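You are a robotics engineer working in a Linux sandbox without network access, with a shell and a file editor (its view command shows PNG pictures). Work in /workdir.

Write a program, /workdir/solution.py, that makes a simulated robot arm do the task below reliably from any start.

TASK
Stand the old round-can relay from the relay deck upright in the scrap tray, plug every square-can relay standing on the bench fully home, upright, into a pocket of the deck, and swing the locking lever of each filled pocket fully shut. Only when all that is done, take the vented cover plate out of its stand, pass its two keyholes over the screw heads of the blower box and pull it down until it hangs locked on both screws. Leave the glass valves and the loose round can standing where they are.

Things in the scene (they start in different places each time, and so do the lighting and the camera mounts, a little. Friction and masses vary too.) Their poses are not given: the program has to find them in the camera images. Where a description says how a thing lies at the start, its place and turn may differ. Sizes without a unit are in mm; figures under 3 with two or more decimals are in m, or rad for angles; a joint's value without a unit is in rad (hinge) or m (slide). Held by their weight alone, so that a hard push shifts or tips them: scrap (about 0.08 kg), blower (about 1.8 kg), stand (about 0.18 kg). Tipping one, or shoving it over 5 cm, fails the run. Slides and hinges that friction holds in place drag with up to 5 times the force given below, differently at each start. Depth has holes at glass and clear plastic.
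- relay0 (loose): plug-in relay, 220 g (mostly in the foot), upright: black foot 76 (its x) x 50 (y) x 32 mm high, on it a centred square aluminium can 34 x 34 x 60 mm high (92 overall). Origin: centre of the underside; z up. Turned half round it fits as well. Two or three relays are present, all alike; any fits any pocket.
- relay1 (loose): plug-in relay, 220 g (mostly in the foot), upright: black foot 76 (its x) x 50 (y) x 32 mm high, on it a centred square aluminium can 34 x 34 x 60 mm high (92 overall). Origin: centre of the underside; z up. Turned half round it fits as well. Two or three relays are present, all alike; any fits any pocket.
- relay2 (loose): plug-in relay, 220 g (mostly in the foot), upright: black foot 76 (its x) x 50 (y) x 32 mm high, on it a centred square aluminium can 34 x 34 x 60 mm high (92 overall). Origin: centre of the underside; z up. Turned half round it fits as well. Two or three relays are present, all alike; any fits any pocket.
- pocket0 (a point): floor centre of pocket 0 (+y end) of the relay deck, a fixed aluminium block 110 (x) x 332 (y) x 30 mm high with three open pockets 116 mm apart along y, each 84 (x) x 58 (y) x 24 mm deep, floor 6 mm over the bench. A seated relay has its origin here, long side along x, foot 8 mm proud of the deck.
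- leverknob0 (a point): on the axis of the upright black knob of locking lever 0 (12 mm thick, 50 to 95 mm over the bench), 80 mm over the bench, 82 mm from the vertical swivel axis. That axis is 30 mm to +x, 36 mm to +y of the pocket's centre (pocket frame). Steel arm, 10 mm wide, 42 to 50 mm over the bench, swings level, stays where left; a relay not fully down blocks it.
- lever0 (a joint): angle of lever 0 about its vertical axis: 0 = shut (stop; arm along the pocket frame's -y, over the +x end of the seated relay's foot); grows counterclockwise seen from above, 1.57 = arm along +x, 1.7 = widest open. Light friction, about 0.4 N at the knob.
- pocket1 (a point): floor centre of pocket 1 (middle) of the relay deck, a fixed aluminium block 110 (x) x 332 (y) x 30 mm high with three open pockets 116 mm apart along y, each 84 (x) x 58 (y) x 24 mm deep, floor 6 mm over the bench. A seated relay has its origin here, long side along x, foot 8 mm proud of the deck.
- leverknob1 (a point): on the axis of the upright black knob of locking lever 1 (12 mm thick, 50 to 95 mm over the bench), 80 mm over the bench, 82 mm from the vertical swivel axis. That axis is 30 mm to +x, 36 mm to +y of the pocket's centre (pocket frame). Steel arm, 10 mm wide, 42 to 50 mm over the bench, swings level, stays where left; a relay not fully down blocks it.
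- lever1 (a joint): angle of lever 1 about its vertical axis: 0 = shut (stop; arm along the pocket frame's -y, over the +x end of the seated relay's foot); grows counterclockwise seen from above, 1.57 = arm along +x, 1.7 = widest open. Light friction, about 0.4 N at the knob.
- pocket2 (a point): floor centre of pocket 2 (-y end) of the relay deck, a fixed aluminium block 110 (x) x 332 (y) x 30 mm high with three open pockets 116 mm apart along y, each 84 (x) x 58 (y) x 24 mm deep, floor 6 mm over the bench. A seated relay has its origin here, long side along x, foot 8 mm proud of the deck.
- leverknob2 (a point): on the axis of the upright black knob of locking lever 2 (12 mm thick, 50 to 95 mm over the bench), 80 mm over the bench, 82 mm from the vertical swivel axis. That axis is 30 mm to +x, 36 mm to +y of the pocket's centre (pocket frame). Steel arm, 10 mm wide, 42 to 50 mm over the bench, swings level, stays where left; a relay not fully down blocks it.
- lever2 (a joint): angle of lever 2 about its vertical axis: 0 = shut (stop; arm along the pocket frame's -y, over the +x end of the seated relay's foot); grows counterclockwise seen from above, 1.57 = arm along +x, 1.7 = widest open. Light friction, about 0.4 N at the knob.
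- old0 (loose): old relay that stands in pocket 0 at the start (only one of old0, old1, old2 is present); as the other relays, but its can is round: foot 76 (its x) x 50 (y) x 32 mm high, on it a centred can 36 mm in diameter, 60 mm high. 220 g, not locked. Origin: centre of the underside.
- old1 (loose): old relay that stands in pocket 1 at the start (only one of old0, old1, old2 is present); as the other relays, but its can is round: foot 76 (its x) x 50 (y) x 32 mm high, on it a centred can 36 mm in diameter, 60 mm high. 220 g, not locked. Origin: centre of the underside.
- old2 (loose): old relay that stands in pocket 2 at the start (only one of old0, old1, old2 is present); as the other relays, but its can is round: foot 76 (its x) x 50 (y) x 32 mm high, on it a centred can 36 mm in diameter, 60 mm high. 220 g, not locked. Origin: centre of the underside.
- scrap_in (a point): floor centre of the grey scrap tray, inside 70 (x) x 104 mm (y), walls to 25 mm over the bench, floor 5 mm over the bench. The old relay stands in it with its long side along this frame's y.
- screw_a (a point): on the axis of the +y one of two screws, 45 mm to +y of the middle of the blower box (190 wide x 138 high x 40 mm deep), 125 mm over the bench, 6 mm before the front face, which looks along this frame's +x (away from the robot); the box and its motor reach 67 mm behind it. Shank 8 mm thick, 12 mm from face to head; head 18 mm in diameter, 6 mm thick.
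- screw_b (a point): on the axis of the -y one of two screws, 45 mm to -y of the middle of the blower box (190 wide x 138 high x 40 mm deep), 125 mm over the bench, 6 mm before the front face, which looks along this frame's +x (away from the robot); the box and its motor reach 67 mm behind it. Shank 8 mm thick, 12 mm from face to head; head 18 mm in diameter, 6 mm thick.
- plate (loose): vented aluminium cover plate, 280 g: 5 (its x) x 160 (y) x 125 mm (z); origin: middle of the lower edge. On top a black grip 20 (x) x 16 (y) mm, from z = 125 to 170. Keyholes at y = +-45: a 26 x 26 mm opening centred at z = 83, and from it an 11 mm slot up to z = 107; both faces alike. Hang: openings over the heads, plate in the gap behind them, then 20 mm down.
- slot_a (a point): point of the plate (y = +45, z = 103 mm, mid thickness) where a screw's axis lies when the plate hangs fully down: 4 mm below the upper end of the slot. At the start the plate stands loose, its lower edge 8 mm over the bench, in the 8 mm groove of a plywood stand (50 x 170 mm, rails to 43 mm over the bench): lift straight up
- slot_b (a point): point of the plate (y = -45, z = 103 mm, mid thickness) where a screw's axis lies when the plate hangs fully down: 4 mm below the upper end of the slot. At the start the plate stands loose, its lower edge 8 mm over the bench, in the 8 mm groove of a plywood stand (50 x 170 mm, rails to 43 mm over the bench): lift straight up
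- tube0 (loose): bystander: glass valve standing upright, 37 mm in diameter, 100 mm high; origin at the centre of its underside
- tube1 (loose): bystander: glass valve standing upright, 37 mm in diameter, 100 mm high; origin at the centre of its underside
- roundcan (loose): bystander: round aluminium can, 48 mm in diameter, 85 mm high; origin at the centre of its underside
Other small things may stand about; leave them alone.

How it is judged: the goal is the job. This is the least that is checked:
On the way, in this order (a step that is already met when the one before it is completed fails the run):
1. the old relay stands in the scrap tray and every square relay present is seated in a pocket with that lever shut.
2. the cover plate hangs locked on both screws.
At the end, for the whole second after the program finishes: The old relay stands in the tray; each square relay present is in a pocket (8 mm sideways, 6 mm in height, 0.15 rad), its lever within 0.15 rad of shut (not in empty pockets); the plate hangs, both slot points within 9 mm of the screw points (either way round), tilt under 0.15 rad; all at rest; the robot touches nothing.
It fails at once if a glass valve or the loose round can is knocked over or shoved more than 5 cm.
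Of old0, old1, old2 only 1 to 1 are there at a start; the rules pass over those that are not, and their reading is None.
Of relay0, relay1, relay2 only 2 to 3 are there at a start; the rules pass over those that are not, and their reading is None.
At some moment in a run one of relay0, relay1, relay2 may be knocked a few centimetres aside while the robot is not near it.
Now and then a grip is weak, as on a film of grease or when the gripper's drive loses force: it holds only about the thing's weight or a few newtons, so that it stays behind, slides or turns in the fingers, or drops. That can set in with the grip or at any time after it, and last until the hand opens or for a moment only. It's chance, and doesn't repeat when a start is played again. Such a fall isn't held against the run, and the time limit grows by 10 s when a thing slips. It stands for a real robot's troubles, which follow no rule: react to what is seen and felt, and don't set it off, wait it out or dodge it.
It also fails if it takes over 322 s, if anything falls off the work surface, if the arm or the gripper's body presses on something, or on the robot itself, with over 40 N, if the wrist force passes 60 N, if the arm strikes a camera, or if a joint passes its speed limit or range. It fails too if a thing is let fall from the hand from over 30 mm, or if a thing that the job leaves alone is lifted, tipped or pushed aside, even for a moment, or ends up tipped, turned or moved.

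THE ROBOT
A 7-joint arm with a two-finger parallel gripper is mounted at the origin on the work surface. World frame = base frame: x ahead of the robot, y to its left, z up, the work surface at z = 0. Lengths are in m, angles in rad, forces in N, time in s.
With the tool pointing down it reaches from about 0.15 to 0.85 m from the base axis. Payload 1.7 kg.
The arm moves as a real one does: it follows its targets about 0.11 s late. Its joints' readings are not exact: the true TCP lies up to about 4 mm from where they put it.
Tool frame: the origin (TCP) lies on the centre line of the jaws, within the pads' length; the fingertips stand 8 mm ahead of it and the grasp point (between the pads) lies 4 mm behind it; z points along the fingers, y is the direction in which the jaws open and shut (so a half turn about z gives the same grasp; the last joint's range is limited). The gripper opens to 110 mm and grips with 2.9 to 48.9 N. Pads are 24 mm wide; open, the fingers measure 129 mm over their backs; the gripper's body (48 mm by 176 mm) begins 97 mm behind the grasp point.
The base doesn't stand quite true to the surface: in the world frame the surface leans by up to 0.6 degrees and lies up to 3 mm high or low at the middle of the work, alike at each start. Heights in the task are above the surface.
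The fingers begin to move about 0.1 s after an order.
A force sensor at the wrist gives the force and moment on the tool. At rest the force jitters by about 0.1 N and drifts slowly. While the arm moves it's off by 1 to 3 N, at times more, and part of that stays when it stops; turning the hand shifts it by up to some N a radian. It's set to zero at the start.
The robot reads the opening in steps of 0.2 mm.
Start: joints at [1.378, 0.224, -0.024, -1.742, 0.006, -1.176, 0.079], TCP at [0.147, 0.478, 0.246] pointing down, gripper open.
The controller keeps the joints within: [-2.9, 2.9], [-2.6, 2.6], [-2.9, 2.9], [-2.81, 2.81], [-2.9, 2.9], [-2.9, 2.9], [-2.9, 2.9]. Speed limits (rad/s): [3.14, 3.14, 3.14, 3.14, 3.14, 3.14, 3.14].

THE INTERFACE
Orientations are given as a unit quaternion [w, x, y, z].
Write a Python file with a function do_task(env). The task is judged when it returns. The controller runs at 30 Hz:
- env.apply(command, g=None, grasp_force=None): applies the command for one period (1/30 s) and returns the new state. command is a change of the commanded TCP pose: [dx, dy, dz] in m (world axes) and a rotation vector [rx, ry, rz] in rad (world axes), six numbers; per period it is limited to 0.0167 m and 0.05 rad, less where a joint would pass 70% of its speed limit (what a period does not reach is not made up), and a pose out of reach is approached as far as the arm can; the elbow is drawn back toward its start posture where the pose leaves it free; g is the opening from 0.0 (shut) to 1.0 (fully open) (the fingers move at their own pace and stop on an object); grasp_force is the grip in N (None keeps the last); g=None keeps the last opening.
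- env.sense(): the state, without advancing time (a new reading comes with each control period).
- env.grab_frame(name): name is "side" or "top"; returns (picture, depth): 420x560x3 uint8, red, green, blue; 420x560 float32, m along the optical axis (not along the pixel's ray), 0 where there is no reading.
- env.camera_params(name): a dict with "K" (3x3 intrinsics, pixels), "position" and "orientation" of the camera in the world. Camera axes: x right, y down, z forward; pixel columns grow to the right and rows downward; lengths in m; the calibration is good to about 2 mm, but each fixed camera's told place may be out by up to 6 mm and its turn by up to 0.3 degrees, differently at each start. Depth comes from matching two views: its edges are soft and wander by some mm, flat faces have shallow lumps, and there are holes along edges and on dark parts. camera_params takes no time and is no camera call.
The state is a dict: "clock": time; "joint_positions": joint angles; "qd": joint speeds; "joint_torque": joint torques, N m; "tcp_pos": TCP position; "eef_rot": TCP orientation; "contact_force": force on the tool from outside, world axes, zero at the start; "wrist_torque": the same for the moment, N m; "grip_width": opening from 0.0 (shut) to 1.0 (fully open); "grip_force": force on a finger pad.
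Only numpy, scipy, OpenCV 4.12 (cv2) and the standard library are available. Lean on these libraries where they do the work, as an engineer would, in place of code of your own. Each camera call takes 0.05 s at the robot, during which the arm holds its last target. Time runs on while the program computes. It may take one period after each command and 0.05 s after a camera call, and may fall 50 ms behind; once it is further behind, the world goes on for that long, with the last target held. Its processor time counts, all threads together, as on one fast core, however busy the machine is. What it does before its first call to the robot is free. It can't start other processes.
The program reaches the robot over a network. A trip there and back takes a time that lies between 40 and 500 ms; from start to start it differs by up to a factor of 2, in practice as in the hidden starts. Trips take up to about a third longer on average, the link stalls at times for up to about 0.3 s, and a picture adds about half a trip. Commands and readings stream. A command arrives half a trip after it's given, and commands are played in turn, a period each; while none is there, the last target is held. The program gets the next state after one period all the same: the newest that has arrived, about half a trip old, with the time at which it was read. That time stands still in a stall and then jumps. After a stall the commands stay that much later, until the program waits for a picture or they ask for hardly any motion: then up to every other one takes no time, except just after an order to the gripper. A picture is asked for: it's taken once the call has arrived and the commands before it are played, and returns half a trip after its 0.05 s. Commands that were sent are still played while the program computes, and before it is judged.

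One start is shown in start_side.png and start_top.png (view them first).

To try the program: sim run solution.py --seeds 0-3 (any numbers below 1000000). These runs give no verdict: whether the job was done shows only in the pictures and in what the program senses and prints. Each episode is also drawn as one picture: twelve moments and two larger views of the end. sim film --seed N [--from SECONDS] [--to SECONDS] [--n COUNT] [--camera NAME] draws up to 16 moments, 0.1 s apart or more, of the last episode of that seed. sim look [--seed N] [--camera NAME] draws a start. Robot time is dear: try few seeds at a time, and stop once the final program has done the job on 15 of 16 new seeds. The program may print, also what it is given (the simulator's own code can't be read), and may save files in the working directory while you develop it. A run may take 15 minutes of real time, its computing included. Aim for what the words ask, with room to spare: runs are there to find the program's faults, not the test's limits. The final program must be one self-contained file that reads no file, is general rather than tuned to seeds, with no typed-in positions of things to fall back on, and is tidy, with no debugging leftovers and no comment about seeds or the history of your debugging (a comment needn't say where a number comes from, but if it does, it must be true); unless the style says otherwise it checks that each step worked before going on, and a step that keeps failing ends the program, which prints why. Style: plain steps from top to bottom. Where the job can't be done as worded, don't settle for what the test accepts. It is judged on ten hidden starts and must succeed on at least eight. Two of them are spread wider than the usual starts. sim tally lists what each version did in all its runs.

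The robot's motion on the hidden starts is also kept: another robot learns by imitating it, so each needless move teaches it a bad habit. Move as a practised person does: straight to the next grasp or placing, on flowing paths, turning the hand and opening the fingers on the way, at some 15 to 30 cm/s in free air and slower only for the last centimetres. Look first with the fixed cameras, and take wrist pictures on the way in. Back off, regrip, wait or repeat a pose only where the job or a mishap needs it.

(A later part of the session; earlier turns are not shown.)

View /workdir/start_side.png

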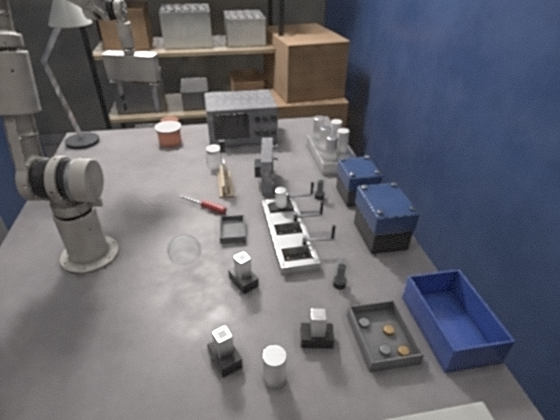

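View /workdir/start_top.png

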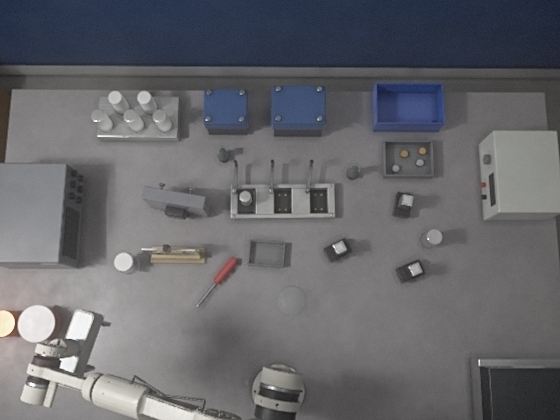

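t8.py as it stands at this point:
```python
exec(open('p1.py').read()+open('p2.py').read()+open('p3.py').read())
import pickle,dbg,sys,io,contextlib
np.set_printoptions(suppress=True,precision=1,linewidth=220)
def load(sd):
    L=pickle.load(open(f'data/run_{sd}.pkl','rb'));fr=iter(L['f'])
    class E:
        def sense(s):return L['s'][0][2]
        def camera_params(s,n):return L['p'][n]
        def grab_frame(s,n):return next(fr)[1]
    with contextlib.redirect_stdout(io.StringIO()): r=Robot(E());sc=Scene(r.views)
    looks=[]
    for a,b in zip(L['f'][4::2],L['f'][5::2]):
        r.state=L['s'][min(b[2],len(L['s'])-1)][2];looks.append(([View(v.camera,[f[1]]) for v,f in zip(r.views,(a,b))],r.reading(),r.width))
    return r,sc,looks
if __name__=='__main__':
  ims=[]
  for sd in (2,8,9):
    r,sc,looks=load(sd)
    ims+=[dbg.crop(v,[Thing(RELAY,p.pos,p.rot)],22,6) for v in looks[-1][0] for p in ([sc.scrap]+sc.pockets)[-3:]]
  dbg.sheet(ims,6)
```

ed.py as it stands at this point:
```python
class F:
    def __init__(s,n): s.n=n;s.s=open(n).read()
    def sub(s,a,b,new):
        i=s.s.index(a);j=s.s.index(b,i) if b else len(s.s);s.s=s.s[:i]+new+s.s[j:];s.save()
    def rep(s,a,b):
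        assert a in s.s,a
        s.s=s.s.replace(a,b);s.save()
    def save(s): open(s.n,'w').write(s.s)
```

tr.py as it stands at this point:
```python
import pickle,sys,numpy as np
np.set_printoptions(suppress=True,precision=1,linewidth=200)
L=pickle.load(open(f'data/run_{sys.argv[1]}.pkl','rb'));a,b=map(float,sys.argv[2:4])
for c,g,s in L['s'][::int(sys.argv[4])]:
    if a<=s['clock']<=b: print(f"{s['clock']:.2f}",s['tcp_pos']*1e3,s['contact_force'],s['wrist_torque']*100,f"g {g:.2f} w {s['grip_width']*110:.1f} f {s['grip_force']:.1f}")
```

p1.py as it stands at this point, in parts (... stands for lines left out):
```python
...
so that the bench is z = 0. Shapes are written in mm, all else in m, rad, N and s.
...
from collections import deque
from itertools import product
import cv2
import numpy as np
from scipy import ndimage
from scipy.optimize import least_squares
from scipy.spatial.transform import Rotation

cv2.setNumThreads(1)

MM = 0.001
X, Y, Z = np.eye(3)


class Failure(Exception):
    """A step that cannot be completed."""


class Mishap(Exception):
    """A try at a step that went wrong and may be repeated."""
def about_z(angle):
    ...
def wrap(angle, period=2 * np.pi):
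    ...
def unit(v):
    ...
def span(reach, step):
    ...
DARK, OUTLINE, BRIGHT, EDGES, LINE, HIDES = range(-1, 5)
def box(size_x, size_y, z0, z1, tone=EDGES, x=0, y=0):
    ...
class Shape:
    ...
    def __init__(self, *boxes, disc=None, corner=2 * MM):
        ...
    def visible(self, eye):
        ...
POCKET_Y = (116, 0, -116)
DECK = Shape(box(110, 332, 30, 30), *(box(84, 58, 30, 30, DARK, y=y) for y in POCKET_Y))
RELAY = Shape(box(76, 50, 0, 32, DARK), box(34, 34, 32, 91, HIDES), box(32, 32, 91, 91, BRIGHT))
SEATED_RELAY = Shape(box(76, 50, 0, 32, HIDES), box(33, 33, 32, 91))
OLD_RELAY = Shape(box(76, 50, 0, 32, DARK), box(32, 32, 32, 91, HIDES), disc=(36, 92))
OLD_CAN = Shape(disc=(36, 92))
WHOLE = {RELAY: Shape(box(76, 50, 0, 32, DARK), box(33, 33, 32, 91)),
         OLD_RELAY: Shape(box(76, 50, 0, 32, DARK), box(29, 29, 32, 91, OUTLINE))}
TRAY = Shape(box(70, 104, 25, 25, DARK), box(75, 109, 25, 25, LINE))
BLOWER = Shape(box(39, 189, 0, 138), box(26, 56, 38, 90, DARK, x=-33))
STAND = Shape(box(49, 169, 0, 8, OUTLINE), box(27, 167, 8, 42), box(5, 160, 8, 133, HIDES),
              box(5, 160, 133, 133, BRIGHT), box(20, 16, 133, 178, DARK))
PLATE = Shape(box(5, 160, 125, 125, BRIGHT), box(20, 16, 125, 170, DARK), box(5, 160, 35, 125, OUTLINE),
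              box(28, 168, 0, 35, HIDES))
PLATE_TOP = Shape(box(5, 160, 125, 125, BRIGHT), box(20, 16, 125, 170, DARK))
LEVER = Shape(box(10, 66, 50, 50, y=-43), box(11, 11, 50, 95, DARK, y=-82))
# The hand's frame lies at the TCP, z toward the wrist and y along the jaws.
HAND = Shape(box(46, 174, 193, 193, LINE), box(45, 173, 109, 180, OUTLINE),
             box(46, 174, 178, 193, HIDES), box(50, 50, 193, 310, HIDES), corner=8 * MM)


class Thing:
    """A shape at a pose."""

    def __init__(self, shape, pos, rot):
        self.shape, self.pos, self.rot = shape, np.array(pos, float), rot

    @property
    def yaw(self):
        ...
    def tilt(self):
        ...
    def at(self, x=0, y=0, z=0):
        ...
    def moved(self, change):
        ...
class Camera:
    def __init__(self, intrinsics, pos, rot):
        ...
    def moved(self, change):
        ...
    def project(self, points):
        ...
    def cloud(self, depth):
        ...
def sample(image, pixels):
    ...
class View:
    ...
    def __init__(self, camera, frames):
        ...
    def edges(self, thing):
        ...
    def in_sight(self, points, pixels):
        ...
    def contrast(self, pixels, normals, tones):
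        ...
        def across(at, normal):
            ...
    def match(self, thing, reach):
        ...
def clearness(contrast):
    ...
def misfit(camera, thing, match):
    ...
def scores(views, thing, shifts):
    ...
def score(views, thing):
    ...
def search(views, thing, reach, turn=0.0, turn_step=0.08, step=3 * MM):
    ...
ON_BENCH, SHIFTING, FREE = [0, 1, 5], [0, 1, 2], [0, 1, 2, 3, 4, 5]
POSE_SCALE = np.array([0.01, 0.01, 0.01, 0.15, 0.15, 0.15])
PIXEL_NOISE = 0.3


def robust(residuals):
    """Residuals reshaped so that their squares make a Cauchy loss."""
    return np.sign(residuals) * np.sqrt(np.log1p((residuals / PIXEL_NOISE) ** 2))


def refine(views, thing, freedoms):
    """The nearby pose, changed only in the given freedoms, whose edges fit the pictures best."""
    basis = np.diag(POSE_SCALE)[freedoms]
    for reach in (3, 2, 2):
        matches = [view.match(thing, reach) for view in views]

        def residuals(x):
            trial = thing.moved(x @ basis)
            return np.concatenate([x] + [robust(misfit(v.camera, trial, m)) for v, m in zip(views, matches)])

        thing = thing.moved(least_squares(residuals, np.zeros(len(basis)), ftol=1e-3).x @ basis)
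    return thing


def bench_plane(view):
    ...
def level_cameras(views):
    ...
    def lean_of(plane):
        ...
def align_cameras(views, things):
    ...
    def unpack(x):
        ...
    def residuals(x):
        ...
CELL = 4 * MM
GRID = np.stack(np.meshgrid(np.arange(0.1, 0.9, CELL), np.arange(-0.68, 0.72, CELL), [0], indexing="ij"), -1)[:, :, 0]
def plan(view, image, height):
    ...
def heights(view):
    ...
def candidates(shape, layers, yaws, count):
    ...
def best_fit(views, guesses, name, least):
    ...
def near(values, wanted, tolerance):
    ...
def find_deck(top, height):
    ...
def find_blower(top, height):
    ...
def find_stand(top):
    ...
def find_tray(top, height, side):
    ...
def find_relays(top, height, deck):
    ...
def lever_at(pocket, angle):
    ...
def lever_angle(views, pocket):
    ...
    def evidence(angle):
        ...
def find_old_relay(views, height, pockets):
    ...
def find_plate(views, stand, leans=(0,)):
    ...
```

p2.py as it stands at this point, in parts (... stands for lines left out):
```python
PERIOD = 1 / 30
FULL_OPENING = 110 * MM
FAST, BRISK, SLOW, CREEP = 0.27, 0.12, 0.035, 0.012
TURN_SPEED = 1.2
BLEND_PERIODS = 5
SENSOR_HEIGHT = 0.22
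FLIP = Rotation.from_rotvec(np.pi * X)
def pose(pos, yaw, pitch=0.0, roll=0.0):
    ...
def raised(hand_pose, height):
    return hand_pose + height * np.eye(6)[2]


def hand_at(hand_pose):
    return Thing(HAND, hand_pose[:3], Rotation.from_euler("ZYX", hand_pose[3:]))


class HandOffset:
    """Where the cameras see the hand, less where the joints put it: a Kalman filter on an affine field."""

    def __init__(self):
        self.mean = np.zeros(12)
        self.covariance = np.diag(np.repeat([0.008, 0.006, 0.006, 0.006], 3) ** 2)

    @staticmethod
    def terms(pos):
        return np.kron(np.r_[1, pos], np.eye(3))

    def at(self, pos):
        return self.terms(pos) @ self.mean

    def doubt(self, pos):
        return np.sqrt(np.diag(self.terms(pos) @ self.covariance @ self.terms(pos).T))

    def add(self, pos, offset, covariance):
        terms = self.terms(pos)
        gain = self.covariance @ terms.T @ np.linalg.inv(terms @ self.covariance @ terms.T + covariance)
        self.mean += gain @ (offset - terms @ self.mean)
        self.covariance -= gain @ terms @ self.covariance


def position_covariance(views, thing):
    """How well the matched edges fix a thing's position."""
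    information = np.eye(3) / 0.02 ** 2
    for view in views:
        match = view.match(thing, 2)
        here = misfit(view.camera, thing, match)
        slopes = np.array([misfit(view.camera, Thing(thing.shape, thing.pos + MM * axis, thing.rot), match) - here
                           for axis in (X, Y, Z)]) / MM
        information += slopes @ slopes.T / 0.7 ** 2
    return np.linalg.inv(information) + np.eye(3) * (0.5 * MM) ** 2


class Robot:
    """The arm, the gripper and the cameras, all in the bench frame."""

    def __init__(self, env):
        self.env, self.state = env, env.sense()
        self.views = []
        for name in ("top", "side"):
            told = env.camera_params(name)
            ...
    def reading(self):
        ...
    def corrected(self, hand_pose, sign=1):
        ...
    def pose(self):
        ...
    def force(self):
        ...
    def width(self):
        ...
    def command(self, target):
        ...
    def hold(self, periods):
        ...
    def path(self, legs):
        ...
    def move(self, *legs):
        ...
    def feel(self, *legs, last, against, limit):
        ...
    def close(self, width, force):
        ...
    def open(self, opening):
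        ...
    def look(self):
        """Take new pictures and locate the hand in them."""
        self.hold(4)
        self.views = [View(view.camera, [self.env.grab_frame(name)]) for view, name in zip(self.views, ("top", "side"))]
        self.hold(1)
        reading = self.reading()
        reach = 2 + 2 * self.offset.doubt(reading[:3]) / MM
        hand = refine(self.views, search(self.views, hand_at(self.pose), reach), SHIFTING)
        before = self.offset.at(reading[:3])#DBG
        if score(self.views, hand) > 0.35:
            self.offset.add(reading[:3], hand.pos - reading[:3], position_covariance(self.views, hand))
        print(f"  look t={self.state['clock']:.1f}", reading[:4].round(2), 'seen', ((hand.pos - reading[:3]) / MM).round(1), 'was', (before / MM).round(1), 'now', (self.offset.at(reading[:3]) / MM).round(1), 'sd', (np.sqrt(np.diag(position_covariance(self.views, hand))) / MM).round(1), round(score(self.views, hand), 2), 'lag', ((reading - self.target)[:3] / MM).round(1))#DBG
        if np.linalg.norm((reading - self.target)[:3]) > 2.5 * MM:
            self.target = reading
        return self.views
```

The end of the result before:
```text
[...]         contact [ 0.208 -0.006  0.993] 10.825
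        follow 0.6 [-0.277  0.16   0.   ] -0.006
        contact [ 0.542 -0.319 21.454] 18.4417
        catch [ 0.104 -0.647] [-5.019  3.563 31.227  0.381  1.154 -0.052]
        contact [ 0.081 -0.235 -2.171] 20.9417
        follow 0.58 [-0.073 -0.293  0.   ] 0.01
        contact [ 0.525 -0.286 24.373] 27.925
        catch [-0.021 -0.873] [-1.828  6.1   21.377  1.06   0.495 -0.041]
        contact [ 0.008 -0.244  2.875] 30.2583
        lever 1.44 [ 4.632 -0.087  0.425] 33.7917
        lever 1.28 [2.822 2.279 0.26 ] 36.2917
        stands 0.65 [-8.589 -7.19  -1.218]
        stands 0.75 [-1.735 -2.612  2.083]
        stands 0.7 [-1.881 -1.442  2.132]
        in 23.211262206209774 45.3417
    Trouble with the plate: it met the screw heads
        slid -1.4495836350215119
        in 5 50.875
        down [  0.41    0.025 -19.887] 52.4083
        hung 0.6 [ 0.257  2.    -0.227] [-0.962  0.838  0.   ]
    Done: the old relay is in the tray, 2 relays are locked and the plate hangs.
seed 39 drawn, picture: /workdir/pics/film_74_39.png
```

```bash
cd /workdir; export OMP_NUM_THREADS=1; grep -h look data/out_39.txt data/out_12.txt data/out_16.txt| cut -c1-150; cat > t12.py <<'E'
from t8 import *
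r,sc,looks=load(int(sys.argv[1]));ims=[]
for v,p,w in looks[:5]:
    h=refine(v,search(v,hand_at(r.corrected(p)),2+2*r.offset.doubt(p[:3])/MM),SHIFTING);r.offset.add(p[:3],h.pos-p[:3],position_covariance(v,h));ims.append([dbg.crop(x,[h],44,3.6) for x in v])
dbg.sheet([i[0] for i in ims]+[i[1] for i in ims]+[dbg.crop(v,[t],*z) for v in sc.first_views for t,z in zip([sc.deck,sc.blower,sc.stand]+sc.relays,[(66,2.4)]+[(44,3.6)]*2+[(22,7.2)]*2)],5)
E
python3 t12.py 39
```

View /workdir/o.png

```text
      look t=5.5 [ 0.57 -0.11  0.12  1.53] seen [ 4.6 12.2 -7.4] was [0. 0. 0.] now [ 4.6 12.  -7.3] sd [0.8 1.  0.8] 0.56 lag [0.2 0.5 0.5]
      look t=13.7 [ 0.35 -0.43  0.12 -0.57] seen [ 4.   1.  -1.9] was [ 4.4 11.5 -7. ] now [ 4.   2.2 -2.8] sd [0.6 0.8 0.8] 0.54 lag [0.5 0.4 0.4]
      look t=23.5 [ 0.57 -0.42  0.12  0.24] seen [ 6.4  9.1 -8.2] was [ 4.3  5.4 -4.3] now [ 5.5  7.1 -5.8] sd [0.7 1.  1.2] 0.52 lag [0.4 0.4 1.1]
      look t=40.0 [0.44 0.36 0.21 0.13] seen [-0.6  5.7 -2.7] was [ 2.5 14.9 -7.1] now [-0.3  7.1 -3.8] sd [0.7 1.  1.4] 0.52 lag [ 0.4 -0.7  0.6]
      look t=44.6 [ 0.66  0.24  0.19 -0.33] seen [ 1.6  5.6 -2.7] was [ 2.  11.6 -6.4] now [ 2.1  8.6 -4.6] sd [0.7 1.  1.2] 0.56 lag [0.2 0.2 0.5]
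      look t=53.9 [ 0.63  0.25  0.23 -0.34] seen [ 1.2  5.3 -3.2] was [ 1.8  8.1 -4.3] now [ 1.6  7.2 -4. ] sd [0.7 1.1 1.1] 0.49 lag [-0.1 -0.   0.4]
      look t=5.4 [0.57 0.04 0.12 1.5 ] seen [ 0.2  5.4 -1.9] was [0. 0. 0.] now [ 0.2  5.4 -1.8] sd [0.7 0.6 0.7] 0.68 lag [ 0.3 -0.1  0.5]
      look t=12.7 [ 0.42 -0.18  0.12 -0.14] seen [ 2.1  7.1 -4.4] was [ 0.2  5.1 -1.8] now [ 1.9  6.5 -3.5] sd [0.6 0.9 1. ] 0.61 lag [0.3 0.5 0.2]
      look t=21.4 [ 0.59 -0.37  0.12 -1.77] seen [ 4.9  9.2 -7.2] was [ 2.3  7.1 -4. ] now [ 4.2  8.2 -6. ] sd [0.7 1.1 1. ] 0.68 lag [0.3 0.6 0.1]
      look t=29.2 [ 0.35 -0.36  0.12 -2.19] seen [  1.4  10.5 -10.5] was [ 3.8  8.  -5.9] now [ 2.4  8.1 -7.6] sd [0.6 1.5 1.4] 0.6 lag [0.3 0.3 0. ]
      look t=49.9 [0.46 0.33 0.2  0.03] seen [-2.1  8.7 -1.8] was [-2.1  3.6  0.7] now [-2.2  6.8 -0.5] sd [0.7 1.  1.4] 0.54 lag [ 0.3 -0.6  0.6]
      look t=54.2 [ 0.61  0.37  0.18 -0.25] seen [ 0.2  7.6 -0.4] was [-1.6  6.3  0.8] now [-0.8  6.7  0.5] sd [0.7 1.1 1.4] 0.6 lag [0.  0.4 1.1]
      look t=58.8 [ 0.59  0.37  0.23 -0.25] seen [-1.   7.7 -0.6] was [-1.   6.9  0.3] now [-1.   7.2  0. ] sd [0.7 1.1 1.3] 0.58 lag [-0.1 -0.   0.4]
      look t=5.3 [0.61 0.1  0.12 1.54] seen [ 0.3 -1.3  1. ] was [0. 0. 0.] now [ 0.3 -1.3  1. ] sd [0.7 0.6 0.7] 0.63 lag [ 0.3 -0.   0.5]
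      look t=14.7 [ 0.4  -0.21  0.12 -0.29] seen [ 1.2 -5.   1.9] was [ 0.2 -1.2  1. ] now [ 1.2 -3.9  1.3] sd [0.6 1.4 1.1] 0.49 lag [ 0.1 -0.2  0.7]
      look t=22.5 [ 0.49 -0.25  0.12 -0.41] seen [ 2.8 -0.5  0.6] was [ 1.2 -3.9  1.4] now [ 2.2 -1.7  0.9] sd [0.6 0.9 0.9] 0.53 lag [ 0.1  0.4 -0.2]
      look t=39.8 [ 0.46  0.38  0.2  -0.11] seen [-2.1  0.9 -1.4] was [-1.2 -2.1  0.8] now [-2.1  0.  -0.4] sd [0.6 1.  1.3] 0.62 lag [ 0.4 -0.5  0.6]
      look t=44.7 [ 0.59  0.2   0.18 -0.64] seen [-0.3  1.4 -1. ] was [-0.6 -0.5  0.4] now [-0.6  0.1 -0.1] sd [0.7 0.8 0.9] 0.6 lag [ 0.2 -0.   0.2]
      look t=49.2 [ 0.57  0.21  0.23 -0.64] seen [ 0.2 -0.4  0.4] was [-0.7  0.3 -0.3] now [-0.4  0.  -0. ] sd [0.7 0.8 0.8] 0.65 lag [-0.1 -0.   0.4]
```

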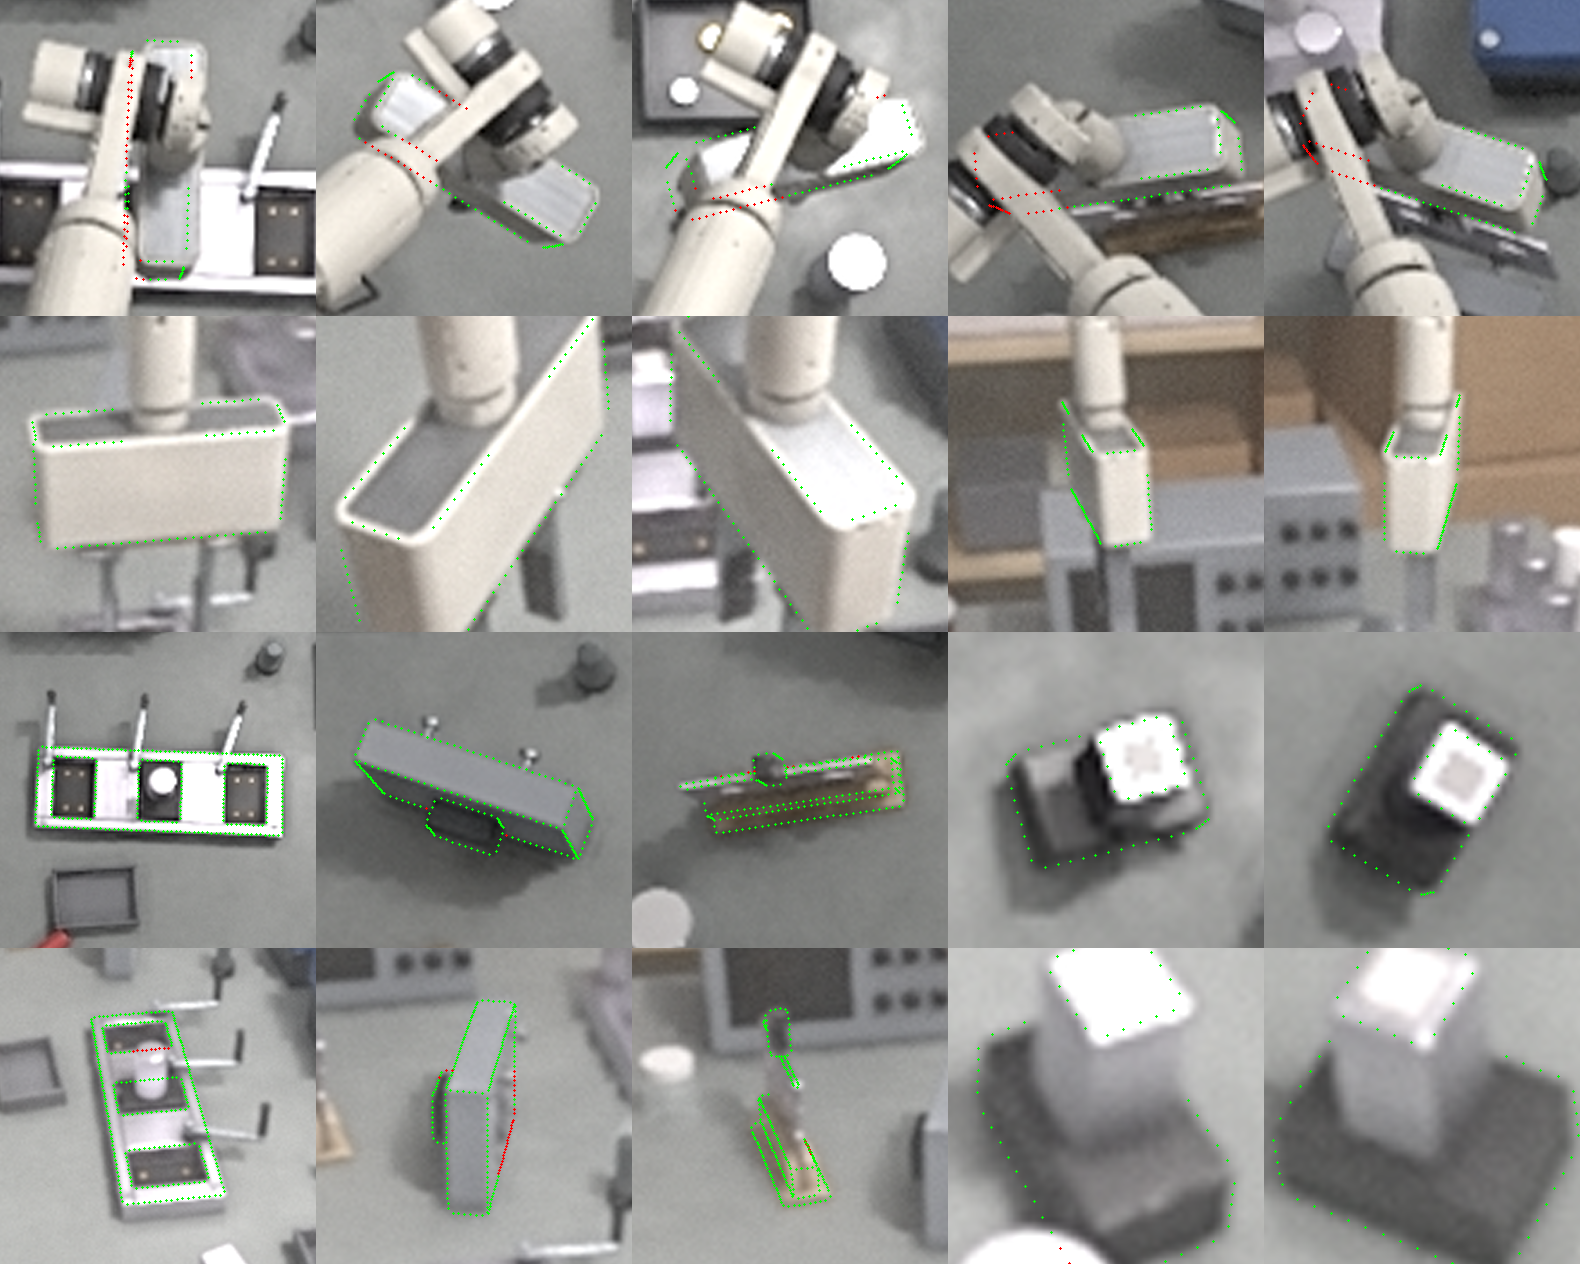

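```bash
cd /workdir; export OMP_NUM_THREADS=1; cat > t13.py <<'E'
from t8 import *
from multiprocessing import Pool
seeds=[0,1,3,4,5,6,7,8,2,12,16,22,30,38,39]
D={}
for sd in seeds:
    r,sc,looks=load(sd);D[sd]=[(v,p) for v,p,w in looks if np.abs(p[4:]).max()<.1][:9]
W=box(50,50,193,310,HIDES)
def two(a,b,c,z0=109,z1=192): return box(a,b-c,z0,z1,OUTLINE),box(a-c,b,z0,z1,OUTLINE)
rim=box(46,174,193,193,LINE)
M={'old':HAND,
'out':Shape(rim,*two(48,176,12),W,corner=5*MM),
'out50':Shape(rim,*two(50,178,12),W,corner=5*MM),
'norim':Shape(*two(48,176,12),W,corner=5*MM),
'panel':Shape(box(42,170,193,193,DARK),*two(48,176,12),W,corner=5*MM),
'all':Shape(rim,box(41,169,193,193,DARK),*two(48,176,12),W,corner=5*MM),
'all50':Shape(rim,box(41,169,193,193,DARK),*two(50,178,12),W,corner=5*MM),
'out8':Shape(rim,*two(48,176,8),W,corner=5*MM)}
def ev(k):
    R=[];txt='';sc=[];Z_=[]
    for sd in seeds:
        P=np.array([p[:3] for v,p in D[sd]])
        H=[refine(v,search(v,Thing(M[k],p[:3],hand_at(p).rot),(16,18,10),step=2*MM),SHIFTING) for v,p in D[sd]]
        sc+=[score(v,h) for (v,p),h in zip(D[sd],H)]
        O=(np.array([h.pos for h in H])-P)/MM;A=np.c_[np.ones(len(P)),(P-P.mean(0))[:,:2]]
        f=lambda x:np.r_[(A@x.reshape(3,3)-O).ravel(),x[3:]/6]
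        x=least_squares(f,np.r_[np.median(O,0),np.zeros(6)],loss='cauchy').x;R+=list(O-A@x.reshape(3,3));Z_.append(x[2])
        if sd in(39,12): txt+=f'\n   {sd} y {O[:,1]} z {O[:,2]}'
    R=np.abs(R);return f'{k} rms {np.sqrt((R**2).mean(0))*10} med {np.median(R,0)*10} n>2.5: {(R.max(1)>2.5).sum()}/{len(R)} score {min(sc):.2f} {np.mean(sc):.2f} z {np.array(Z_)}'+txt
if __name__=='__main__':
    with Pool(4) as p: print(*p.map(ev,M),sep='\n')
E
python3 t13.py
```

```text
old rms [ 5.2 18.6 14.4] med [2.8 3.1 3. ] n>2.5: 9/111 score 0.43 0.59 z [-4.7 -3.1 -1.1 -3.1 -1.5  0.5 -1.9 -3.7 -3.9 -2.3 -0.1 -4.1 -1.5 -1.7 -2.7]
   12 y [ 5.4  5.2  9.2 10.4  8.7  7.6  7.8] z [ -2.   -2.9  -7.2 -10.3  -1.9  -0.5  -0.6]
   39 y [12.2  1.   9.1  5.8  5.6  5.3] z [-7.4 -1.9 -8.2 -2.6 -2.8 -3.2]
out rms [ 5.  13.4 19.3] med [2.8 3.  3.9] n>2.5: 15/111 score 0.47 0.59 z [-4.8 -2.2 -0.  -2.8  0.8  1.  -0.4 -3.4 -0.3 -0.9  1.6 -3.7 -0.3  0.2 -1. ]
   12 y [6.4 5.2 4.3 3.5 9.7 7.9 7.4] z [-3.7 -1.4 -1.4 -1.6 -1.6  0.5  3.8]
   39 y [2.7 0.5 1.8 6.5 5.8 5.7] z [-3.   0.7  0.3 -2.8 -1.3 -1.9]
out50 rms [ 8.6 12.7 14. ] med [3.2 3.4 4.4] n>2.5: 17/111 score 0.48 0.59 z [-5.4 -2.7 -0.  -3.6  0.3  0.3 -1.1 -2.2 -0.3 -2.5  2.8 -4.2 -1.3 -0.3 -3.5]
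   12 y [ 6.5  3.2  8.6  5.8 10.5  8.7  8.6] z [-4.1 -1.7 -6.5 -4.8 -1.7  0.2  0.6]
   39 y [ 3.4 -0.6  7.7  7.5  6.3  6.9] z [-3.7  0.3 -5.3 -2.8 -0.7 -2. ]
norim rms [ 5.7 23.6 26.1] med [3.1 3.3 5. ] n>2.5: 21/111 score 0.56 0.67 z [ 0.1  0.8  1.2 -0.   1.9  5.2  1.  -0.6  2.4  2.   3.6 -0.5  0.7  1.4  0.2]
   12 y [6.5 0.5 4.3 3.7 9.7 6.2 6.8] z [ 2.   3.4  0.1 -0.7 -1.3 12.6  9.3]
   39 y [3.1 1.3 1.8 5.9 5.4 5.5] z [ 1.5  0.8  1.1 -1.7  0.9 -0.7]
panel rms [ 7.2 15.2 22.4] med [3.2 3.8 3.4] n>2.5: 11/111 score 0.51 0.59 z [-2.9  0.2  1.4 -1.1  1.6  2.7  0.9 -1.1  0.8 -0.7  2.7 -1.   0.3  1.1 -0.7]
   12 y [ 6.6  1.2 12.1  3.9 10.   8.6  8.3] z [-0.5  2.1 -8.2 -1.7 -1.2  0.3  0.3]
   39 y [0.4 0.9 1.9 6.5 6.  5.7] z [-2.5  0.7  0.8 -1.9 -1.4 -1.4]
all rms [ 4.9 14.2 18.4] med [2.5 3.  3.9] n>2.5: 13/111 score 0.43 0.57 z [-4.4 -2.3  0.5 -3.   0.5  1.2 -0.4 -1.8 -1.  -2.9  1.  -3.3 -0.2  0.3 -1.6]
   12 y [6.4 3.9 9.  5.8 9.7 8.3 8.1] z [-3.6 -0.7 -6.  -5.6 -1.3  0.1  0.2]
   39 y [0.6 0.  6.4 6.8 6.  5.8] z [-1.8 -0.1 -4.8 -2.4 -1.9 -2. ]
all50 rms [ 6.9 15.9 13.6] med [3.  2.9 3.9] n>2.5: 12/111 score 0.43 0.57 z [-4.6 -2.3  0.2 -3.7  0.4  0.6 -0.7 -2.  -0.8 -3.1  0.7 -3.2 -0.5 -0.3 -1.4]
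   12 y [ 6.4  3.7  9.3  6.  10.2  8.9  8.9] z [-4.1 -0.8 -6.7 -5.7 -1.3 -0.  -0.1]
   39 y [-0.5 -0.8  8.4  7.5  6.6  6.8] z [-1.5  0.4 -6.5 -2.6 -1.8 -2.3]
out8 rms [ 5.  15.8 14.6] med [2.9 3.5 4.1] n>2.5: 14/111 score 0.48 0.60 z [-4.9 -2.8 -0.3 -3.8  0.7  0.9 -1.  -3.6 -0.8 -2.1  1.6 -3.8 -0.8 -0.4 -2.9]
   12 y [6.1 2.9 3.8 5.3 9.8 8.3 7.7] z [-3.9  0.6 -2.8 -5.5 -1.5  0.4  4.5]
   39 y [ 2.4 -0.4  6.1  6.6  6.2  6.3] z [-3.3 -0.3 -4.1 -2.3 -1.9 -2.3]
```

```bash
cd /workdir; export OMP_NUM_THREADS=1; cat > t14.py <<'E'
from t13 import *
def cons(sd):
    P=np.array([p[:3] for v,p in D[sd]]*3)
    O=np.array([refine(v,search(v,Thing(M[k],p[:3],hand_at(p).rot),(16,18,6),step=2*MM),SHIFTING).pos-p[:3] for k in('old','all','out') for v,p in D[sd]])/MM
    A=np.c_[np.ones(len(P)),(P-P.mean(0))[:,:2]]
    x=least_squares(lambda x:np.r_[(A@x.reshape(3,3)-O).ravel(),x[3:]/3],np.r_[np.median(O,0),np.zeros(6)],loss='cauchy').x
    return (P+MM*A@x.reshape(3,3))[:len(D[sd])]
with Pool(4) as p: C=dict(zip(seeds,p.map(cons,seeds)))
pickle.dump(C,open('data/cons.pkl','wb'))
# mean normalised edge profiles in the hand frame
L=[(v,c,hand_at(p).rot) for sd in seeds if sd not in(39,12) for (v,p),c in zip(D[sd],C[sd])]
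def sc(a):
    s=eval(a);return np.array([np.mean([score([v[i]],Thing(s,c,r)) for v,c,r in L]) for i in(0,1)])*100
def scan(t,vals):
    with Pool(4) as p: r=np.array(p.map(sc,[t.replace('#',str(v)) for v in vals]))
    print(t,'\n  ',np.array(vals,float),'\n  ',r[:,0],'\n  ',r[:,1])
scan('Shape(box(46+#,174+#,193,193,LINE),W,corner=8*MM)',range(-4,5))
scan('Shape(box(46,174,#,#,LINE),W,corner=8*MM)',range(189,197))
scan('Shape(box(42+#,170+#,193,193,DARK),W,corner=8*MM)',range(-6,4))
scan('Shape(*two(48+#,176+#,12),W,corner=5*MM)',range(-4,7))
scan('Shape(*two(48,176,#),W,corner=5*MM)',range(0,18,2))
scan('Shape(*two(48,176,10,#),W,corner=5*MM)',range(104,115))
scan('Shape(*two(48,176,10,109,#),W,corner=5*MM)',range(189,199))
E
python3 t14.py
```

```text
Shape(box(46+#,174+#,193,193,LINE),W,corner=8*MM) 
   [-4. -3. -2. -1.  0.  1.  2.  3.  4.] 
   [38.3 41.7 44.  44.6 43.7 40.  33.9 26.3 21.3] 
   [43.3 47.6 49.9 50.8 50.6 49.3 46.1 41.7 38.3]
Shape(box(46,174,#,#,LINE),W,corner=8*MM) 
   [189. 190. 191. 192. 193. 194. 195. 196.] 
   [45.8 45.5 45.1 44.5 43.7 42.6 41.1 39.3] 
   [36.6 45.4 53.1 53.8 50.6 43.5 31.2 20.7]
Shape(box(42+#,170+#,193,193,DARK),W,corner=8*MM) 
   [-6. -5. -4. -3. -2. -1.  0.  1.  2.  3.] 
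   [42.1 45.7 48.1 49.1 48.4 46.  41.2 34.6 26.7 20.1] 
   [61.  60.9 60.2 58.8 56.7 53.5 49.7 44.7 38.8 32.6]
Shape(*two(48+#,176+#,12),W,corner=5*MM) 
   [-4. -3. -2. -1.  0.  1.  2.  3.  4.  5.  6.] 
   [52.5 55.1 57.8 59.9 61.  61.4 60.9 59.3 57.3 54.7 51.5] 
   [62.9 64.5 65.8 66.6 66.9 66.5 65.6 64.2 62.6 60.7 58.6]
Shape(*two(48,176,#),W,corner=5*MM) 
   [ 0.  2.  4.  6.  8. 10. 12. 14. 16.] 
   [63.5 62.5 60.8 61.4 62.2 62.1 61.  58.7 55.7] 
   [64.5 64.  64.7 65.8 66.6 67.  66.9 66.1 64.4]
Shape(*two(48,176,10,#),W,corner=5*MM) 
   [104. 105. 106. 107. 108. 109. 110. 111. 112. 113. 114.] 
   [61.  61.2 61.5 61.7 61.9 62.1 62.3 62.4 62.5 62.6 62.6] 
   [63.5 64.1 64.9 65.7 66.4 67.  67.3 67.4 67.2 66.8 66.1]
Shape(*two(48,176,10,109,#),W,corner=5*MM) 
   [189. 190. 191. 192. 193. 194. 195. 196. 197. 198.] 
   [61.  61.5 61.8 62.1 62.3 62.4 62.5 62.6 62.6 62.6] 
   [65.4 66.1 66.4 67.  67.3 67.5 67.5 68.  68.1 67.6]
```

```bash
cd /workdir; export OMP_NUM_THREADS=1; python3 - <<'E'
from ed import F
f=F('p1.py')
f.sub("HAND = Shape","class Thing","""HAND = Shape(box(45, 173, 192.5, 192.5, LINE), box(38, 166, 193, 193, DARK), box(48, 166, 112, 193, OUTLINE),
             box(38, 176, 112, 193, OUTLINE), box(50, 50, 193, 310, HIDES), corner=5 * MM)


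""".replace("192.5, 192.5","193, 193"))
f=F('p2.py')
f.sub("class HandOffset","def position_cov",'''class HandOffset:
    """Where the cameras see the hand, less where the joints put it: a Kalman filter on an affine field."""

    def __init__(self):
        self.mean = np.zeros(12)
        self.covariance = np.diag(np.r_[0.008, 0.008, 0.003, np.full(9, 0.004)] ** 2)

    @staticmethod
    def terms(pos):
        return np.kron(np.r_[1, pos - GRID.mean((0, 1))], np.eye(3))

    def at(self, pos):
        return self.terms(pos) @ self.mean

    def spread(self, pos):
        return self.terms(pos) @ self.covariance @ self.terms(pos).T

    def add(self, pos, offset, covariance):
        """Take in a sighting; one far from what was expected counts for less."""
        terms, surprise = self.terms(pos), offset - self.at(pos)
        covariance = covariance * max(surprise @ np.linalg.solve(self.spread(pos) + covariance, surprise) / 6, 1) ** 2
        gain = self.covariance @ terms.T @ np.linalg.inv(self.spread(pos) + covariance)
        self.mean += gain @ surprise
        self.covariance -= gain @ terms @ self.covariance


def find_hand(views, expected, spread):
    """The hand near its expected pose, whose position has the covariance `spread`."""
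    hand = refine(views, search(views, expected, 2 + 2 * np.sqrt(np.diag(spread)) / MM, step=2.5 * MM), SHIFTING)
    # Along the side camera's line of sight only the top view's faint edges tell, so that line is scanned finely.
    shifts = span(0.02, 0.5 * MM)[:, None] * unit(hand.at(z=170) - views[1].camera.pos)
    errors = hand.pos + shifts - expected.pos
    unlikely = np.sum(errors @ np.linalg.inv(spread + np.eye(3) * MM ** 2) * errors, 1)
    best = shifts[np.argmax(scores(views[:1], hand, shifts) - 0.012 * unlikely)]
    return refine(views, Thing(HAND, hand.pos + best, hand.rot), SHIFTING, reaches=(1.5, 1.5))


'''.replace("GRID.mean((0, 1))","WORK_CENTRE"))
f.sub("        reach = 2 + 2","        before =","        hand = find_hand(self.views, hand_at(self.pose), self.offset.spread(reading[:3]))\n")
f=F('p1.py')
f.rep("def refine(views, thing, freedoms):","def refine(views, thing, freedoms, reaches=(3, 2, 2)):");f.rep("for reach in (3, 2, 2):","for reach in reaches:")
f.rep("X, Y, Z = np.eye(3)\n","X, Y, Z = np.eye(3)\nWORK_CENTRE = 0.5 * X\n")
E
cat > t15.py <<'E'
from t13 import *
import time
C=pickle.load(open('data/cons.pkl','rb'))
def run(sd):
    k=HandOffset();S=[];N=[];sc=[];t=time.process_time()
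    for v,p in D[sd]:
        h=find_hand(v,hand_at(p+pose(k.at(p[:3]),0)),k.spread(p[:3]));k.add(p[:3],h.pos-p[:3],position_covariance(v,h));S.append(h.pos-p[:3]);N.append(k.at(p[:3]));sc.append(score(v,h))
    S=np.array(S)/MM;return f'{sd} x{S[:,0]} y{S[:,1]} z{S[:,2]} {np.abs(S-np.array(N)/MM).max(0)} {min(sc):.2f} {(time.process_time()-t)/len(S):.2f}'
with Pool(4) as p: print(*p.map(run,seeds),sep='\n')
E
python3 t15.py
```

```text
0 x[ 1.4  2.3  2.9 -0.1 -0.6 -1. ] y[4.7 3.2 2.7 5.6 5.3 6.4] z[-5.7 -4.6 -6.8 -3.2 -2.7 -4.2] [0.3 0.5 0.7] 0.53 0.05
1 x[-3.8 -3.4 -2.9 -4.1 -1.9 -3.7 -1.2 -3.2 -5.2] y[ 9.9  8.2  7.6  9.6  7.6  8.8  6.8  8.5 10.3] z[-2.7 -1.6 -2.5 -2.8 -3.6 -2.  -3.3 -2.6 -2.3] [0.5 0.5 0.7] 0.54 0.04
3 x[5.4 4.7 4.9 5.1 4.8 5.3 3.4 3.9 4. ] y[ 1.1  1.1 -0.7  1.4  0.1  0.3  3.5  3.6  3.5] z[ 0.2 -1.9 -0.4  0.5 -0.6  2.4 -4.1 -2.4 -2.2] [0.4 0.8 2.4] 0.43 0.04
4 x[-3.5 -4.  -4.5 -4.7 -4.6 -4.3 -4.5 -3.3 -6.4] y[4.8 4.4 4.2 3.1 1.4 1.7 1.6 2.5 4.3] z[-5.3 -5.1 -5.3 -3.2 -2.3 -2.5 -2.8 -3.1 -2.9] [0.9 0.8 2.2] 0.59 0.04
5 x[-1.8 -0.6  0.5 -1.4  0.6 -1.6 -3.2 -3.4] y[4.5 2.8 4.1 4.1 4.2 3.9 7.1 6.2] z[ 1.2 -1.  -1.2  1.5 -1.7 -0.6 -3.2 -0.4] [0.7 2.6 4.6] 0.46 0.03
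6 x[ 0.4  0.9 -0.1  0.4  1.  -0.1 -1.4 -0.2 -2.4] y[5.9 2.7 6.7 5.  4.3 3.2 4.3 3.8 7. ] z[-1.1  1.9 -1.8  0.4  1.5  1.7  2.1  1.1 -1.5] [1.3 0.7 1.7] 0.51 0.03
7 x[ 1.5  1.1  2.5  1.6 -1.6 -3.1 -2.  -2.2] y[3.8 2.5 4.  1.5 3.2 5.5 6.9 6.1] z[-2.1 -1.5 -2.4 -1.7 -0.9 -2.1 -2.1 -0.8] [0.4 0.7 0.7] 0.52 0.03
8 x[ 1.5  0.4  2.2  2.1 -1.6 -0.2 -2.1 -3.1 -1.9] y[-1.5 -1.8 -0.7 -2.8  0.1 -0.6  4.3 -2.1  3.4] z[-3.9 -4.  -4.9 -3.7 -3.7 -3.2 -5.1 -2.1 -4.5] [1.5 4.4 1.5] 0.58 0.03
2 x[ 8.4 10.2  9.5  5.4] y[8.8 5.6 6.1 8.4] z[-2.8 -3.1 -0.2 -0.7] [0.6 0.5 2. ] 0.51 0.04
12 x[ 1.5  1.3  4.   1.4 -1.3 -0.5 -1. ] y[6.1 5.9 4.  3.1 9.3 7.6 7.7] z[-3.4 -4.1 -2.9 -3.6 -3.8 -0.2 -0.3] [0.6 0.9 2.1] 0.57 0.03
16 x[ 1.1  1.2  1.8 -1.4  0.5  0.2] y[-1.5 -1.2 -0.7  1.   0.3  0. ] z[-2.1 -0.7 -0.5 -1.6 -0.6 -0.5] [0.4 0.8 0.8] 0.53 0.03
22 x[ 0.2  0.7  0.3 -0.2 -1.  -1.2] y[1.8 1.7 0.5 3.4 2.  2.8] z[-4.4 -4.3 -4.5 -3.8 -2.1 -3.7] [0.3 0.8 0.6] 0.53 0.03
30 x[-1.  -0.9 -0.2 -1.3  1.9 -6.  -3.  -3.5] y[ 2.6 -0.1 -0.2  1.2  1.2  5.3  6.6  5.3] z[-4.1 -1.  -1.1 -1.3 -0.5 -4.4 -4.4 -2.1] [2.2 2.4 1.3] 0.52 0.03
38 x[4.7 5.1 5.6 5.6 2.2 3.2 2.9] y[ 8.2  7.6  6.5  6.1 10.8  9.8  8.2] z[-1.4 -1.4 -0.8 -2.5 -3.5 -1.4 -0.7] [0.4 1.2 0.9] 0.54 0.04
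39 x[2.7 3.8 4.4 0.2 2.2 1.8] y[2.7 0.1 2.4 6.2 5.9 5.7] z[-2.2 -1.2 -1.3 -3.7 -3.7 -3.9] [0.5 0.7 0.4] 0.50 0.05
```

```bash
cd /workdir; export OMP_NUM_THREADS=1; python3 tr.py 30 60.2 62.2 4; echo; python3 tr.py 12 55.4 57.4 4; cat > t16.py <<'E'
from t8 import *
ims=[]
for sd in (30,38,12):
    r,sc,looks=load(sd);print(sc.stand.local(sc.plate.pos)/MM,(sc.plate.yaw-sc.stand.yaw))
    ims+=[dbg.crop(v,[t],39,5) for v in sc.first_views for t in (sc.plate,sc.stand)]
dbg.sheet(ims,4)
E
python3 t16.py
```

View /workdir/o.png

```text
60.30 [575.5 260.7 181.3] [ 0.9  0.5 -3.3] [-2.  -0.4 -2.2] g 0.00 w 16.2 f 19.7
60.44 [572.8 261.1 181.5] [ 1.3  0.4 -3.6] [ -1.4 -21.9   8.1] g 0.00 w 15.8 f 19.9
60.57 [571.2 261.4 181.7] [ 3.   0.  -3.2] [ -9.1 -63.8   6.2] g 0.00 w 15.8 f 19.9
60.70 [571.8 261.6 182.2] [ 2.7 -0.4 -3.7] [-17.2 -58.   -1.5] g 0.00 w 15.8 f 20.0
60.83 [572.4 261.8 181.5] [ 0.3  0.1 -3.1] [-1.   1.3 -2.1] g 0.00 w 15.8 f 20.0
60.97 [573.4 261.4 178.9] [ 0.4  0.1 -3.2] [-3.6  2.  -1.5] g 0.00 w 15.8 f 20.0
61.11 [575.3 261.2 176.1] [ 0.3  0.3 -2.7] [-2.4 -2.2 -0.3] g 0.00 w 15.8 f 20.0
61.24 [575.8 261.2 173.4] [ 0.7  0.5 -2.7] [-2.1  0.  -1.3] g 0.00 w 15.8 f 20.0
61.37 [575.4 261.  170.3] [ 0.6  0.8 -3.3] [-2.7  0.1 -1.5] g 0.00 w 15.8 f 20.0
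61.50 [575.4 260.9 167.3] [ 0.4 -0.1 -3. ] [-1.6 -0.5 -0.4] g 0.00 w 15.8 f 20.0
61.63 [575.3 260.9 164.5] [ 0.5  0.2 -3.2] [-2.2 -1.7 -0.7] g 0.00 w 15.8 f 20.0
61.77 [575.3 260.9 162.5] [ 0.3  0.1 -3. ] [-0.6 -0.6 -1.6] g 0.00 w 15.8 f 20.0
61.90 [575.3 260.9 161.3] [ 0.4  0.2 -3. ] [-2.  -1.5 -1.4] g 0.00 w 15.8 f 20.0
62.03 [575.4 261.  160.5] [-0.1  0.6  0.7] [-10.2  15.9  -3.8] g 0.00 w 15.8 f 20.0
62.17 [575.7 261.  160.4] [-0.8  0.3  4.4] [-15.2  36.8  -2.6] g 0.40 w 15.8 f 20.0

55.40 [587.9 371.8 182. ] [ 0.1  0.4 -2. ] [-2.1  0.2  1.8] g 0.00 w 15.8 f 20.0
55.53 [585.5 372.5 182.1] [ 0.3  0.3 -2.1] [-0.8  1.3  1.2] g 0.00 w 15.8 f 20.0
55.67 [584.6 372.7 182.2] [ 0.9  0.3 -2.2] [ -6.  -22.   -6.5] g 0.00 w 15.8 f 20.0
55.80 [584.5 372.7 182.2] [ 1.3 -0.3 -2.1] [-14.7 -35.   -9.8] g 0.00 w 15.8 f 20.0
55.93 [584.5 372.8 182.3] [ 1.3 -0.4 -2.3] [-17.6 -32.9 -10.4] g 0.00 w 15.8 f 20.0
56.07 [584.7 372.8 182.2] [ 0.9  0.2 -1.5] [ -8.8 -21.   -6.3] g 0.00 w 15.8 f 20.0
56.20 [585.6 372.7 180.3] [-0.4  0.5 -2.2] [-1.3 -1.1  0.8] g 0.00 w 15.8 f 20.0
56.33 [587.1 372.6 177.3] [ 0.1  0.2 -2.3] [-4.3 -1.4  1.3] g 0.00 w 15.8 f 20.0
56.47 [587.9 372.6 174.6] [-0.2  0.7 -2. ] [-1.8 -2.5  1.4] g 0.00 w 15.8 f 20.0
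56.60 [587.6 372.3 171.3] [-0.2  0.8 -1.9] [-1.2 -1.9  1.1] g 0.00 w 15.8 f 20.0
56.73 [587.6 372.5 168.2] [-0.5  0.3 -1.8] [ 8.  -3.4  1.5] g 0.00 w 15.8 f 20.0
56.87 [587.5 372.5 165.5] [ 0.   1.1 -1.7] [16.2 -7.4  0.7] g 0.00 w 15.8 f 20.0
57.00 [587.5 372.5 163.4] [ 0.2  1.4 -1.8] [21.2 -7.9  0.6] g 0.00 w 15.8 f 20.0
57.13 [587.5 372.5 162.2] [-0.2  1.9 -1.6] [25.5 -8.2  1.2] g 0.00 w 15.8 f 20.0
57.27 [587.6 372.6 161.7] [-1.1  1.7  3.1] [12.4 20.1 -0.4] g 0.00 w 15.8 f 20.0
57.40 [587.8 372.6 161.7] [-1.7  1.2  6.1] [ 5.8 36.5  0.1] g 0.40 w 15.8 f 20.0
[ 6.  -3.7  8. ] 0.059644966299587765
[ 2.7 -0.   8. ] 0.04220342847494715
[1.7 1.3 8. ] -0.009125254996489734
```

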